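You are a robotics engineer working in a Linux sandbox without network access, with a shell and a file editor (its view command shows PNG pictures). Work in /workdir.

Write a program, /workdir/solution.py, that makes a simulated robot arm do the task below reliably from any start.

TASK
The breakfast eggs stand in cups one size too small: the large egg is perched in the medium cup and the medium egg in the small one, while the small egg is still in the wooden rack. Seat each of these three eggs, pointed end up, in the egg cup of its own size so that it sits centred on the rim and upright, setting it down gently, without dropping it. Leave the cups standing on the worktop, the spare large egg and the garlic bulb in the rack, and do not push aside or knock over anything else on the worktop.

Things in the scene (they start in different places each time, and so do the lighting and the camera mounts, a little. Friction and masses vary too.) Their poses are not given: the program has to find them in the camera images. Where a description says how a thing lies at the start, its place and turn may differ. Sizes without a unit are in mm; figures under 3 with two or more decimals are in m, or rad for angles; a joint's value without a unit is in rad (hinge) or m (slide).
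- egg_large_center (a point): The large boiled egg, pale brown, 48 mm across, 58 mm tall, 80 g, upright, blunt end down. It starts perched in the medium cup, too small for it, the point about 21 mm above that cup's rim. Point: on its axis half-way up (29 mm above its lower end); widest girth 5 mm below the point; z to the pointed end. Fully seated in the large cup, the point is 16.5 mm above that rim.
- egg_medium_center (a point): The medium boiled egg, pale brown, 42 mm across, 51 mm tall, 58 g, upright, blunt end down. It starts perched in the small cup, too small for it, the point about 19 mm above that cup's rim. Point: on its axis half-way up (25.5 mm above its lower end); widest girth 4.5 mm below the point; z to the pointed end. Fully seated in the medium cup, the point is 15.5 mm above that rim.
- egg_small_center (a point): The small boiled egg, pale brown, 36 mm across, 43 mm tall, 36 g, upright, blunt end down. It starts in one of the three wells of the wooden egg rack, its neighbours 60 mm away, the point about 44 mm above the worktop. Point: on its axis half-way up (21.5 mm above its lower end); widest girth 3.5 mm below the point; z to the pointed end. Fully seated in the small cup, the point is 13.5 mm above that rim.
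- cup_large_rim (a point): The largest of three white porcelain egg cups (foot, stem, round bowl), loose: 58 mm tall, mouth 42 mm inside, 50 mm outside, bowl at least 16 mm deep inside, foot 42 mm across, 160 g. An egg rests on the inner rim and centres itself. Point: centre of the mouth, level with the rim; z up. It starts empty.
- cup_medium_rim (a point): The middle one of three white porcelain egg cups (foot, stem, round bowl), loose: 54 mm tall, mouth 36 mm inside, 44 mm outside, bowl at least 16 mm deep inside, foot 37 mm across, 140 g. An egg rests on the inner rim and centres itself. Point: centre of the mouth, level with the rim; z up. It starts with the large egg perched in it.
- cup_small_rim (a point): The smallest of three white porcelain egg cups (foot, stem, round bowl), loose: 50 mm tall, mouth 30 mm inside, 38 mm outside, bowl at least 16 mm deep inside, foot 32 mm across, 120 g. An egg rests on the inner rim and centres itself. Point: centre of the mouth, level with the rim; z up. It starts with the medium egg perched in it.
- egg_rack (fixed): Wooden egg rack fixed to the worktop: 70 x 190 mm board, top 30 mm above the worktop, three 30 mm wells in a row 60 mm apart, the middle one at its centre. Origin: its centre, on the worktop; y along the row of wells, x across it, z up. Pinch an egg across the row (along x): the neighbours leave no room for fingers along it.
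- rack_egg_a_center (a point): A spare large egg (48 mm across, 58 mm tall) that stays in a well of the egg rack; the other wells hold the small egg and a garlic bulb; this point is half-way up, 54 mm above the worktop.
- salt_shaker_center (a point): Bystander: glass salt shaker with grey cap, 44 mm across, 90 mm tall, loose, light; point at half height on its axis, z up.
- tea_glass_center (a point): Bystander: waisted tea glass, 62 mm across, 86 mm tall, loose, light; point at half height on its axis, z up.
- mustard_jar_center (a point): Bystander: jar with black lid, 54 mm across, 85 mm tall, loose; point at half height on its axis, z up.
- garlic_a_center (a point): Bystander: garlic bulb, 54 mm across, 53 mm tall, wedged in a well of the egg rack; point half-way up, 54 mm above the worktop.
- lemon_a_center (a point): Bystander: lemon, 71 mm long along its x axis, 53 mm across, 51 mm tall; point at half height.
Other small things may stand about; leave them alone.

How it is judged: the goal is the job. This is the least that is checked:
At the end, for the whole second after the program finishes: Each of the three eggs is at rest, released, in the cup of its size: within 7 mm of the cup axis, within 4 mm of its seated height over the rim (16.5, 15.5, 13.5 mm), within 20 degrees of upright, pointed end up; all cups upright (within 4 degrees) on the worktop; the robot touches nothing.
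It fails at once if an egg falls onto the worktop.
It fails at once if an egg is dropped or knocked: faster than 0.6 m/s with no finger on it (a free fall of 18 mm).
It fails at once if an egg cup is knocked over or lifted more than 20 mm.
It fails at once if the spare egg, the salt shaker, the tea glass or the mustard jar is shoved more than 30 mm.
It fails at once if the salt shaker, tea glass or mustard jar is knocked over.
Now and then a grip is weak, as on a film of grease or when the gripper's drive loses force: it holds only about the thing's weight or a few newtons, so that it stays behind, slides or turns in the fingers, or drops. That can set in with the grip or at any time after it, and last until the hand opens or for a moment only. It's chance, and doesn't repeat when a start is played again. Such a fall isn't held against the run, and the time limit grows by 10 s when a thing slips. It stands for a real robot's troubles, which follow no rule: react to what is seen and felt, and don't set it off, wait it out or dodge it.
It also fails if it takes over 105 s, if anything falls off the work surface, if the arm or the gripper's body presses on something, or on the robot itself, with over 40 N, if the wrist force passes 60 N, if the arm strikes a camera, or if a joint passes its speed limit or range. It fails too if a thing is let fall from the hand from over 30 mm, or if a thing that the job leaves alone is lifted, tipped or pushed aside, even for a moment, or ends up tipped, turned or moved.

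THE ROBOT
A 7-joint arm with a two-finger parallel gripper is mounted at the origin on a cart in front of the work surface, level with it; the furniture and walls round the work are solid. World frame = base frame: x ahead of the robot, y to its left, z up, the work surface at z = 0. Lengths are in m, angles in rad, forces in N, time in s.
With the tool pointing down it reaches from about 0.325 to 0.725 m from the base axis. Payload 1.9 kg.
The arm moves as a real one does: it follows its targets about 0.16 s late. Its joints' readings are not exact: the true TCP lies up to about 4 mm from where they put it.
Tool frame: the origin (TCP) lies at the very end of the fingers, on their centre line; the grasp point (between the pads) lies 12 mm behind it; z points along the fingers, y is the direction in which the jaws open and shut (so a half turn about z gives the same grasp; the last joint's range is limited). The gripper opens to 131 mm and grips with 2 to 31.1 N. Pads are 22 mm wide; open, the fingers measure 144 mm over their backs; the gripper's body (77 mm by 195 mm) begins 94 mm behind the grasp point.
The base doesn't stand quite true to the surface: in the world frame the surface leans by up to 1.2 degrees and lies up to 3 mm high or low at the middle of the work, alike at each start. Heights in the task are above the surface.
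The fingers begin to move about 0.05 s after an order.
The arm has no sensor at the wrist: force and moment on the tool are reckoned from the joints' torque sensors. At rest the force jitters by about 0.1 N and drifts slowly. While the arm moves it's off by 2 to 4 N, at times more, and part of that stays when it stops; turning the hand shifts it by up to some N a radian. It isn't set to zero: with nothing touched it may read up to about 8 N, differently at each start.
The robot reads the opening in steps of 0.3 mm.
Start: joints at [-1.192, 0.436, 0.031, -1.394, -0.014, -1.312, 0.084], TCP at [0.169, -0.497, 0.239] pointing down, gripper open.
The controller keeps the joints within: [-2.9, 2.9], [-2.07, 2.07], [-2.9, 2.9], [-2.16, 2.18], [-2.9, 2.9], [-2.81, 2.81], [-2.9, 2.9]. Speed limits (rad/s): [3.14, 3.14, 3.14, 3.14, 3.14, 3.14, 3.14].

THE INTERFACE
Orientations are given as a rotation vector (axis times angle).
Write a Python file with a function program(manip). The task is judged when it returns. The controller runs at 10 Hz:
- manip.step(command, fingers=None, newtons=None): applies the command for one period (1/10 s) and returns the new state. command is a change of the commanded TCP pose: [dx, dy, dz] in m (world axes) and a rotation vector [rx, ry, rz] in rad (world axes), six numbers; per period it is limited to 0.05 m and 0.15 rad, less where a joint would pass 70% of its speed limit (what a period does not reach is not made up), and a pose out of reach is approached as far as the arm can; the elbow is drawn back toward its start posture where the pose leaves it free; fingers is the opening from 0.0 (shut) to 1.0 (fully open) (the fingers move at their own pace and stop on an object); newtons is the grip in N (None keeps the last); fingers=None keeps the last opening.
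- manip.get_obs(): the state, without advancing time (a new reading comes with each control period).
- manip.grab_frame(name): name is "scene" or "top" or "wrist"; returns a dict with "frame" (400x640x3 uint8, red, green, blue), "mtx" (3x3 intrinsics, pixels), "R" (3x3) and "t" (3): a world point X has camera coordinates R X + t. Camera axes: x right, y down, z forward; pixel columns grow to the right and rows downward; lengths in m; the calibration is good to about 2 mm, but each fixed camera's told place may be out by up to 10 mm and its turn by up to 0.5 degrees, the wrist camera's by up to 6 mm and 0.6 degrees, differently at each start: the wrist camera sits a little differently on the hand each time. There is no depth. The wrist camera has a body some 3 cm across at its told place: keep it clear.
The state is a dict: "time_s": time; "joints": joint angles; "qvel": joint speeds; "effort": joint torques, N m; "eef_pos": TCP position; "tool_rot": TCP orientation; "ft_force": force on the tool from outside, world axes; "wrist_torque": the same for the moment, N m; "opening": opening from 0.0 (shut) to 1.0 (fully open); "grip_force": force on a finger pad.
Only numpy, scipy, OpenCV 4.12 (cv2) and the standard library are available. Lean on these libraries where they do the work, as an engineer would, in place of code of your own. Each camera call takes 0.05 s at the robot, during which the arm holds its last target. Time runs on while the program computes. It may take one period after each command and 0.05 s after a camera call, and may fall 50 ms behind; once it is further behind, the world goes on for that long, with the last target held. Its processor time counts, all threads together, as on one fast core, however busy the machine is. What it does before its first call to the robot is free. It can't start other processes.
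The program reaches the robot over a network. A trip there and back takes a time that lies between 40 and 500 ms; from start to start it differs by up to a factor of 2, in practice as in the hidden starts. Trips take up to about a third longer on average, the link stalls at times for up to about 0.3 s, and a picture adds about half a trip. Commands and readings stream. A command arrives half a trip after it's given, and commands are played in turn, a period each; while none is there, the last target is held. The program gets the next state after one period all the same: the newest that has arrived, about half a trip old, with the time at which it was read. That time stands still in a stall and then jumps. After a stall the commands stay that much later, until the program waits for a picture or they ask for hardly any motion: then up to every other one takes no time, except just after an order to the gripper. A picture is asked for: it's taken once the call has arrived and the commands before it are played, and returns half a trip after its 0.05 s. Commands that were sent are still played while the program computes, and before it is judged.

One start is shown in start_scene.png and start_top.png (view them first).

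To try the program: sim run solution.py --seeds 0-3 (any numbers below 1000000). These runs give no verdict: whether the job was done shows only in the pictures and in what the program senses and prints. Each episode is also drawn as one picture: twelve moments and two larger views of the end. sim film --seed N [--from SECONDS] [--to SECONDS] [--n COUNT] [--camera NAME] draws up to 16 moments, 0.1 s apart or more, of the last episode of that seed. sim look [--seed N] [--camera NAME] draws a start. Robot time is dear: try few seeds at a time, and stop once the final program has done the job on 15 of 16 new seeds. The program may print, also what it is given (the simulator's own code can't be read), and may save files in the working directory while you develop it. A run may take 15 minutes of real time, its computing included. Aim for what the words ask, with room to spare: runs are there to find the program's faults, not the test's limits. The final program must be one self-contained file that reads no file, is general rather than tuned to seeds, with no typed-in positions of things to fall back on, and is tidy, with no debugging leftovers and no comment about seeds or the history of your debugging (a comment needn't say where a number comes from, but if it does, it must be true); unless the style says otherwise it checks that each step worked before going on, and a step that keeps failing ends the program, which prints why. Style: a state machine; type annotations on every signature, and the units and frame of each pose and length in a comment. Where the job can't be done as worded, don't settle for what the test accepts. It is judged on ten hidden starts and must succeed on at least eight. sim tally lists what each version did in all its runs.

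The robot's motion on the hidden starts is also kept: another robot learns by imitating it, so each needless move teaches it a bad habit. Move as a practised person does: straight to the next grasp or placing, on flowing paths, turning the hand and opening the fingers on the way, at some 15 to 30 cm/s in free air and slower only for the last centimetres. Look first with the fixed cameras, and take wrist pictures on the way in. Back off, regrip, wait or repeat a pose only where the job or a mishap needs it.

View /workdir/start_scene.png

View /workdir/start_top.png

```bash
cd /workdir; ls -la; sim --help; sim run --help; sim look --help; sim film --help; nproc; python3 -c "import sys,numpy,scipy,cv2;print(sys.version,numpy.__version__,scipy.__version__,cv2.__version__)"
```

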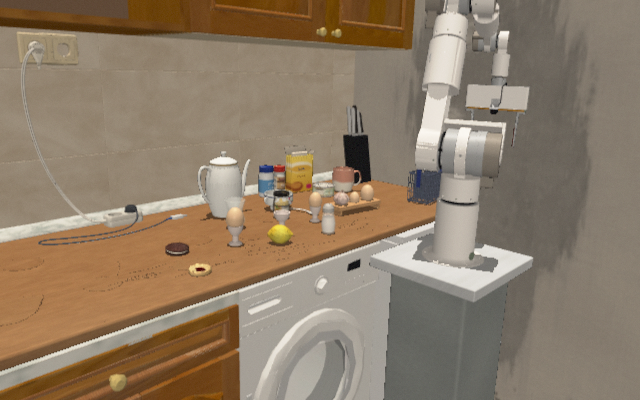

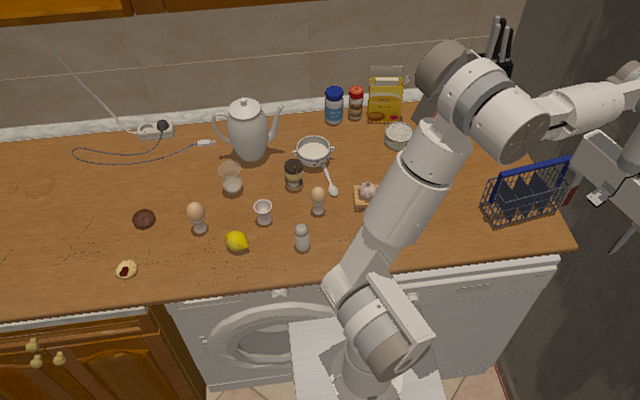

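```text
total 776
drwxr-xr-x  3 agent agent   4096 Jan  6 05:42 .
drwxr-xr-x 23 root  root    4096 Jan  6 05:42 ..
drwxr-xr-x  2 agent agent   4096 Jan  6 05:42 pics
-rw-r--r--  1 agent agent 368938 Jan  1  1970 start_scene.png
-rw-r--r--  1 agent agent 409015 Jan  1  1970 start_top.png
usage: sim [-h] {run,look,film,tally} ...

positional arguments:
  {run,look,film,tally}

options:
  -h, --help            show this help message and exit
usage: sim run [-h] [--seeds SEEDS] [--film] program

positional arguments:
  program

options:
  -h, --help     show this help message and exit
  --seeds SEEDS
  --film
usage: sim look [-h] [--seed SEED] [--camera CAMERA]

options:
  -h, --help       show this help message and exit
  --seed SEED
  --camera CAMERA
usage: sim film [-h] [--seed SEED] [--from START] [--to STOP] [--n N]
                [--camera CAMERA]

options:
  -h, --help       show this help message and exit
  --seed SEED
  --from START
  --to STOP
  --n N
  --camera CAMERA
4
3.13.15 (main, Aug  5 2026, 12:25:43) [GCC 15.3.0] 2.3.5 1.16.1 4.12.0
```

```bash
cd /workdir; ls pics; for s in 1 2 3; do for c in scene top wrist; do sim look --seed $s --camera $c; done; done; ls pics; sim tally
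```

```text
picture: /workdir/pics/look_1.png
picture: /workdir/pics/look_2.png
picture: /workdir/pics/look_3.png
picture: /workdir/pics/look_4.png
picture: /workdir/pics/look_5.png
picture: /workdir/pics/look_6.png
picture: /workdir/pics/look_7.png
picture: /workdir/pics/look_8.png
picture: /workdir/pics/look_9.png
look_1.png
look_2.png
look_3.png
look_4.png
look_5.png
look_6.png
look_7.png
look_8.png
look_9.png
no runs yet
```

```bash
cd /workdir; python3 -c "
import cv2,numpy as np
im=[cv2.imread(f'pics/look_{i}.png') for i in range(1,10)]
print([i.shape for i in im])
cv2.imwrite('m.png',np.vstack([np.hstack(im[i:i+3]) for i in (0,3,6)]))"
```

View /workdir/m.png

```text
[(400, 640, 3), (400, 640, 3), (400, 640, 3), (400, 640, 3), (400, 640, 3), (400, 640, 3), (400, 640, 3), (400, 640, 3), (400, 640, 3)]
```

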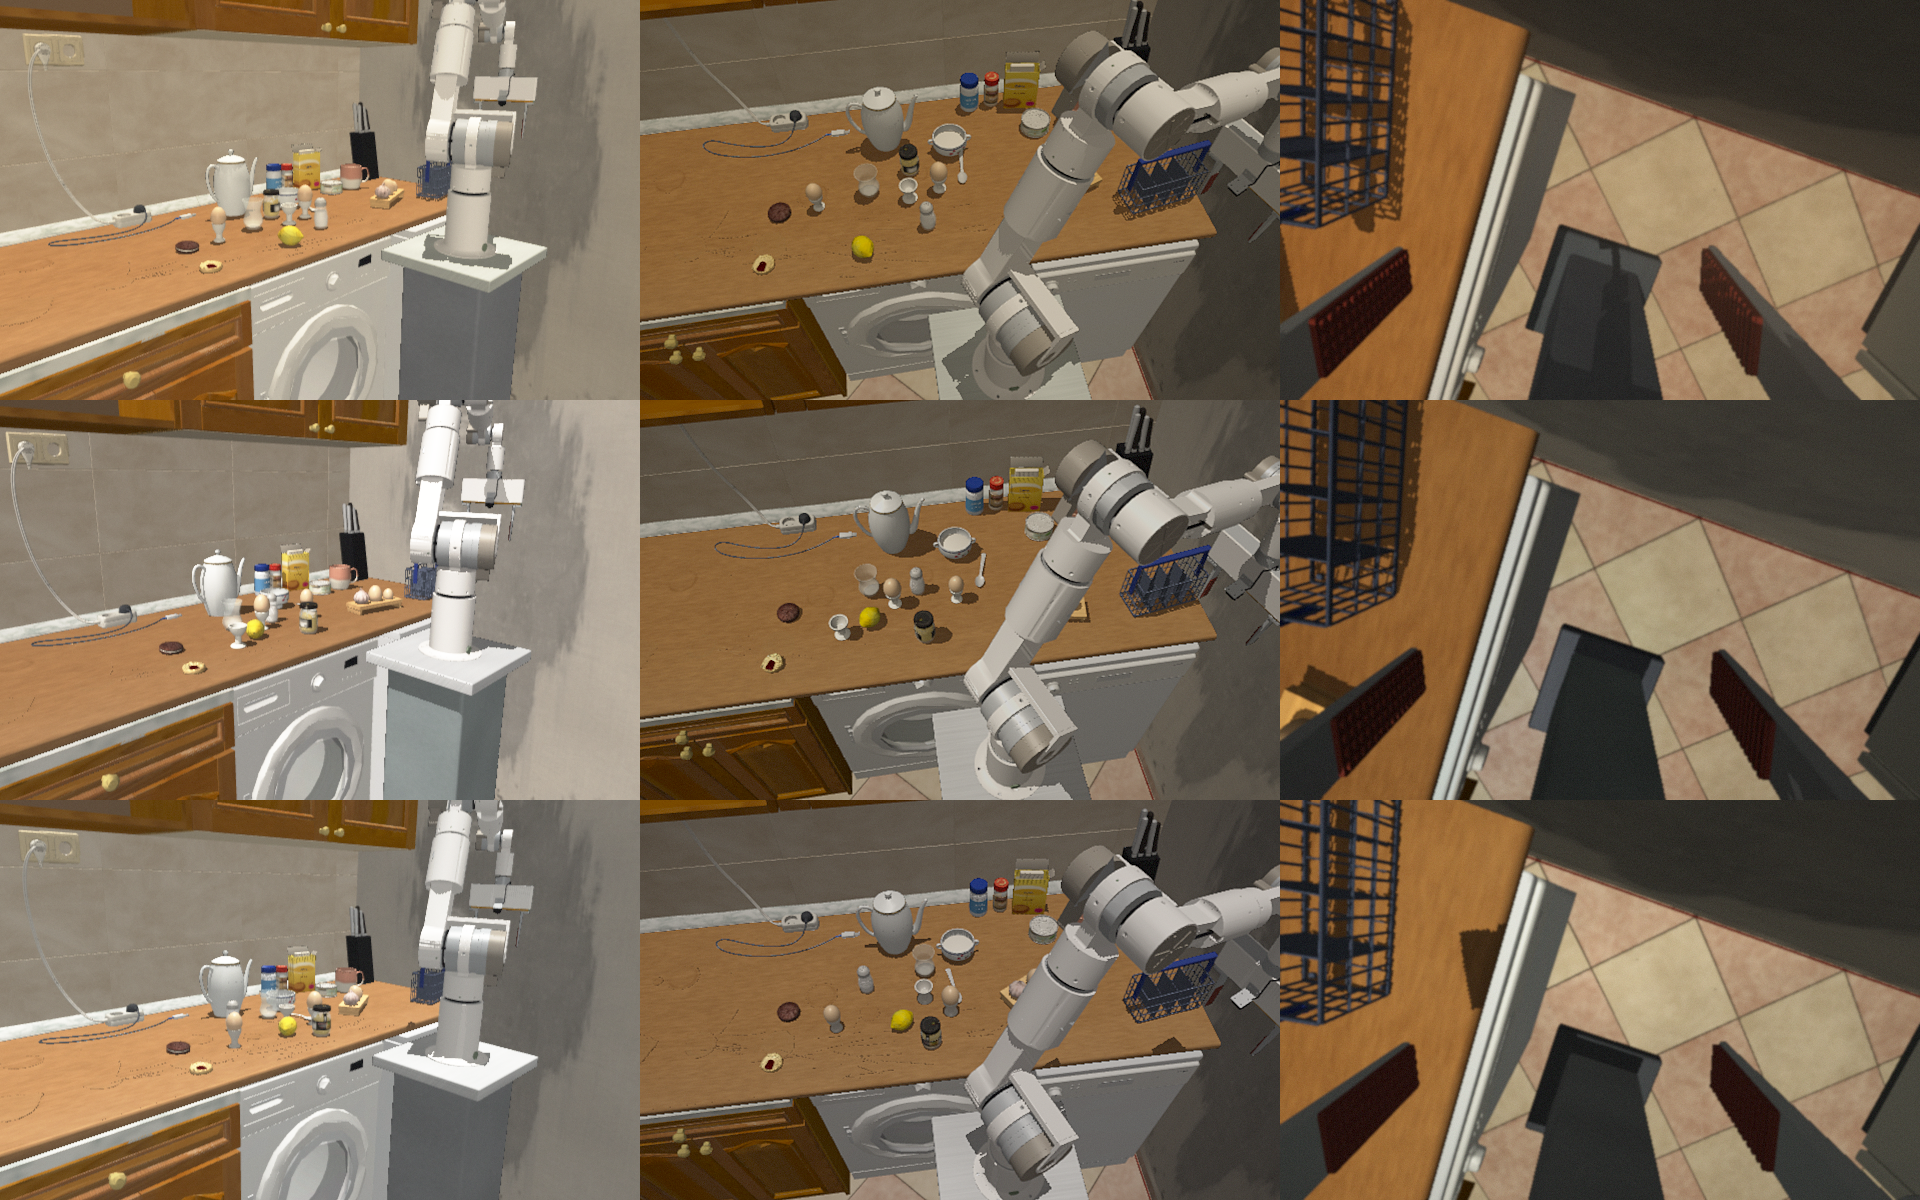

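```bash
cd /workdir; mkdir -p data dev; cat > dev/probe0.py <<'E'
import numpy as np, pickle, time
from scipy.spatial.transform import Rotation as Rot
def program(manip):
    np.set_printoptions(precision=4,suppress=True)
    o=manip.get_obs(); print(o)
    out={}
    for c in ("scene","top","wrist"):
        f=manip.grab_frame(c); out[c]=f
        print(c,f.keys(),f['mtx'],f['R'],-f['R'].T@f['t'],manip.get_obs()['time_s'])
    Rt=Rot.from_rotvec(o['tool_rot']).as_matrix(); print(Rt)
    f=out['wrist']; print('cam in tool',Rt.T@(-f['R'].T@f['t']-o['eef_pos']),Rt.T@f['R'].T)
    pickle.dump((o,out),open('/workdir/data/p0.pkl','wb'))
E
sim run dev/probe0.py --seeds 1; ls data pics
```

```text
seed 1: ran (1.99 s)
  peaks (forces smoothed over 0.04 s; joint_speed as a share of its limit): {'wrist_N': 0.02, 'joint_speed': 0.0}
  printed:
    {'time_s': 0.0, 'joints': array([-1.1925,  0.4357,  0.0326, -1.3999, -0.0118, -1.3124,  0.0837]), 'qvel': array([-0.0013, -0.0002,  0.0013,  0.002 ,  0.0004, -0.    ,  0.0008]), 'effort': array([  0.8625, -26.5985,  -1.2462,   8.4152,  -0.4786,  -0.3947,
             0.002 ]), 'eef_pos': array([ 0.1685, -0.4944,  0.2363]), 'tool_rot': array([-2.5494,  1.8268,  0.0065]), 'ft_force': array([-0.0036, -3.2115, -1.0376]), 'wrist_torque': array([ 0.0035, -0.0019, -0.0088]), 'grip_force': 0.0, 'opening': 0.9994436823654932}
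    scene dict_keys(['frame', 'mtx', 'R', 't']) [[512.9579   0.     316.6761]
     [  0.     512.9579 196.0013]
     [  0.       0.       1.    ]] [[-0.7075 -0.7067  0.0039]
     [-0.177   0.1719 -0.9691]
     [ 0.6842 -0.6863 -0.2467]] [-0.6098  1.1622  0.4532] 0.175
    top dict_keys(['frame', 'mtx', 'R', 't']) [[523.04     0.     319.1177]
     [  0.     523.04   189.1791]
     [  0.       0.       1.    ]] [[-0.1591 -0.9871 -0.0172]
     [-0.7933  0.1382 -0.5929]
     [ 0.5876 -0.0807 -0.8051]] [-0.3578  0.1559  1.1581] 0.4
    wrist dict_keys(['frame', 'mtx', 'R', 't']) [[415.3234   0.     316.7179]
     [  0.     415.3234 204.7534]
     [  0.       0.       1.    ]] [[-0.9469 -0.3216 -0.0023]
     [-0.3123  0.9177  0.2456]
     [-0.0769  0.2333 -0.9694]] [ 0.1777 -0.5676  0.4147] 0.6333
    [[ 0.3215 -0.9469 -0.0003]
     [-0.9469 -0.3215  0.0066]
     [-0.0064 -0.0018 -1.    ]]
    cam in tool [ 0.0711  0.0145 -0.1789] [[ 0.0002 -0.9709 -0.2395]
     [ 1.      0.0003 -0.0004]
     [ 0.0005 -0.2395  0.9709]]
1 run
data:
p0.pkl

pics:
look_1.png
look_2.png
look_3.png
look_4.png
look_5.png
look_6.png
look_7.png
look_8.png
look_9.png
```

```bash
cd /workdir; cat > dev/v0.py <<'E'
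import pickle,numpy as np,cv2
o,out=pickle.load(open('data/p0.pkl','rb'))
ims=[]
for c,box in (('top',(60,40,580,300)),('scene',(150,110,450,280))):
    f=out[c]; im=f['frame'][:,:,::-1].copy()
    s=1560/(box[2]-box[0])
    im=cv2.resize(im[box[1]:box[3],box[0]:box[2]],None,fx=s,fy=s,interpolation=cv2.INTER_CUBIC)
    for x in np.arange(.3,.91,.1):
        for y in np.arange(-.6,.61,.1):
            p=f['mtx']@(f['R']@[x,y,0]+f['t']); p=(p[:2]/p[2]-box[:2]+.5)*s
            cv2.circle(im,tuple(int(v) for v in p),2,(0,255,0),-1)
            if c=='top':cv2.putText(im,f'{x:.1f},{y:.1f}',tuple(int(v) for v in p),0,.35,(0,255,255))
    ims.append(im)
cv2.imwrite('m.png',np.vstack(ims))
E
python3 dev/v0.py
```

View /workdir/m.png

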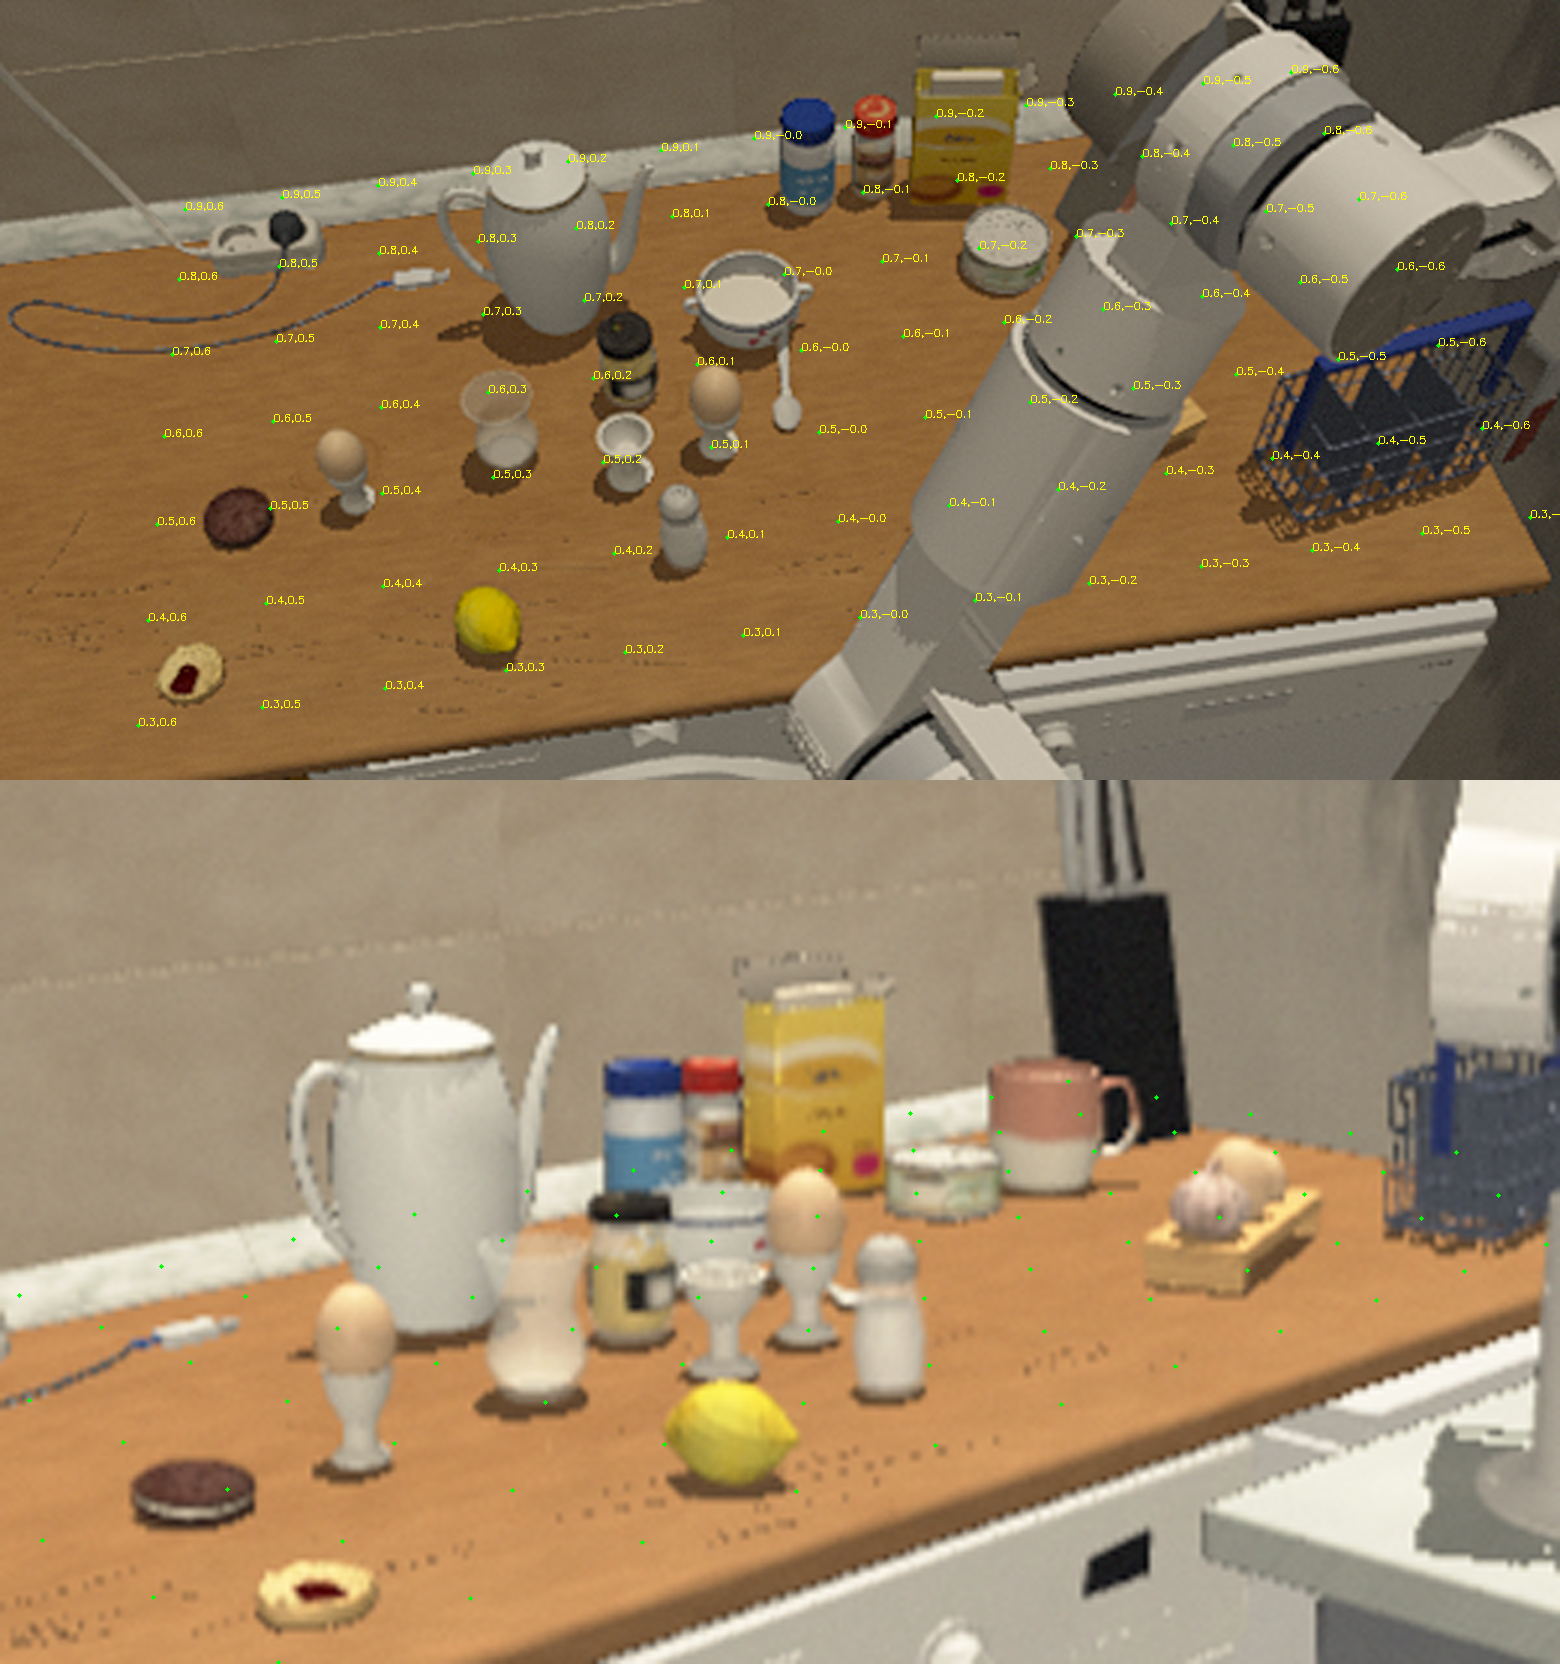

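```bash
cd /workdir; mkdir -p looks; for s in $(seq 4 19); do for c in top scene; do p=$(sim look --seed $s --camera $c | awk '{print $2}'); mv $p looks/${c}_$s.png; done; done
python3 -c "
import cv2,numpy as np
im=[cv2.resize(cv2.imread(f'looks/top_{i}.png')[90:300,120:460],None,fx=1.45,fy=1.45,interpolation=cv2.INTER_CUBIC) for i in range(4,20)]
cv2.imwrite('m.png',np.vstack([np.hstack(im[i:i+4]) for i in (0,4,8,12)]))
im=[cv2.resize(cv2.imread(f'looks/scene_{i}.png')[140:280,170:440],None,fx=1.8,fy=1.8,interpolation=cv2.INTER_CUBIC) for i in range(4,20)]
cv2.imwrite('m2.png',np.vstack([np.hstack(im[i:i+4]) for i in (0,4,8,12)]))"
cat > dev/probe1.py <<'E'
import numpy as np, pickle, time
from scipy.spatial.transform import Rotation as Rot
def program(manip):
    np.set_printoptions(precision=4,suppress=True)
    o=manip.get_obs(); log=[]; fr=[]
    def grab(c):
        t0=manip.get_obs()['time_s']; f=manip.grab_frame(c); f['obs']=manip.get_obs(); f['name']=c; f['cmd']=(P[0].copy(),P[1]); fr.append(f); print(c,t0,f['obs']['time_s'])
    P=[o['eef_pos'].copy(),Rot.from_rotvec(o['tool_rot'])]
    def R(yaw): return Rot.from_euler('z',yaw)*Rot.from_euler('x',np.pi)
    def go(p,yaw,v=.25,fing=None):
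        p=np.array(p); p0=P[0].copy(); R0=P[1]; rv=(R(yaw)*R0.inv()).as_rotvec()
        n=int(max(np.linalg.norm(p-p0)/v*15,np.linalg.norm(rv)/.08,4))
        s=np.linspace(0,1,n+1); s=3*s**2-2*s**3
        for d in np.diff(s):
            o=manip.step(np.r_[(p-p0)*d,rv*d],fing); P[0]=P[0]+(p-p0)*d; log.append((o,P[0].copy()))
        P[1]=R(yaw)
    def wait(n,fing=None):
        for i in range(n): log.append((manip.step(np.zeros(6),fing),P[0].copy()))
    grab('top');grab('scene');grab('wrist')
    go([.36,-.33,.25],-.7); grab('wrist')
    go([.48,-.2,.2],-.3); grab('wrist'); wait(5); grab('wrist')
    go([.48,.1,.2],0,fing=.6); grab('wrist'); wait(5); grab('wrist')
    go([.46,.3,.2],0); grab('wrist'); wait(5); grab('wrist');grab('top');grab('scene')
    go([.46,.3,.14],1.57); wait(5); grab('wrist')
    go([.46,.15,.14],-1.,fing=.37); wait(5); grab('wrist')
    wait(10,0.); grab('wrist')
    pickle.dump((log,fr),open('/workdir/data/p1_%d.pkl'%(time.time()%1e5),'wb'))
E
sim run dev/probe1.py --seeds 1-2; ls data
```

View /workdir/m.png

View /workdir/m2.png

```text
seed 1: ran (19.04 s)
  peaks (forces smoothed over 0.04 s; joint_speed as a share of its limit): {'wrist_N': 0.59, 'joint_speed': 0.37}
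  printed:
    top 0.0 0.175
    scene 0.175 0.4
    wrist 0.4 0.6333
    wrist 2.1333 2.375
    wrist 3.475 3.7167
    wrist 4.2167 4.4583
    wrist 6.2583 6.5
    wrist 7.0 7.2333
    wrist 8.4333 8.6667
    wrist 9.1667 9.4
    top 9.4 9.6333
    scene 9.6333 9.8667
    wrist 12.2667 12.5083
    wrist 16.2083 16.4417
    wrist 17.4417 17.6833
seed 2: ran (19.05 s)
  peaks (forces smoothed over 0.04 s; joint_speed as a share of its limit): {'wrist_N': 0.59, 'joint_speed': 0.37}
  printed:
    top 0.0 0.175
    scene 0.175 0.4083
    wrist 0.4083 0.6417
    wrist 2.1417 2.3833
    wrist 3.4833 3.725
    wrist 4.225 4.4667
    wrist 6.2667 6.5083
    wrist 7.0083 7.25
    wrist 8.4417 8.6917
    wrist 9.1917 9.425
    top 9.425 9.6667
    scene 9.6667 9.8917
    wrist 12.2917 12.525
    wrist 16.225 16.4583
    wrist 17.4583 17.6917
seed 1 drawn, picture: /workdir/pics/film_3_1.png
seed 2 drawn, picture: /workdir/pics/film_3_2.png
2 run
p0.pkl
p1_14401.pkl
p1_14405.pkl
```

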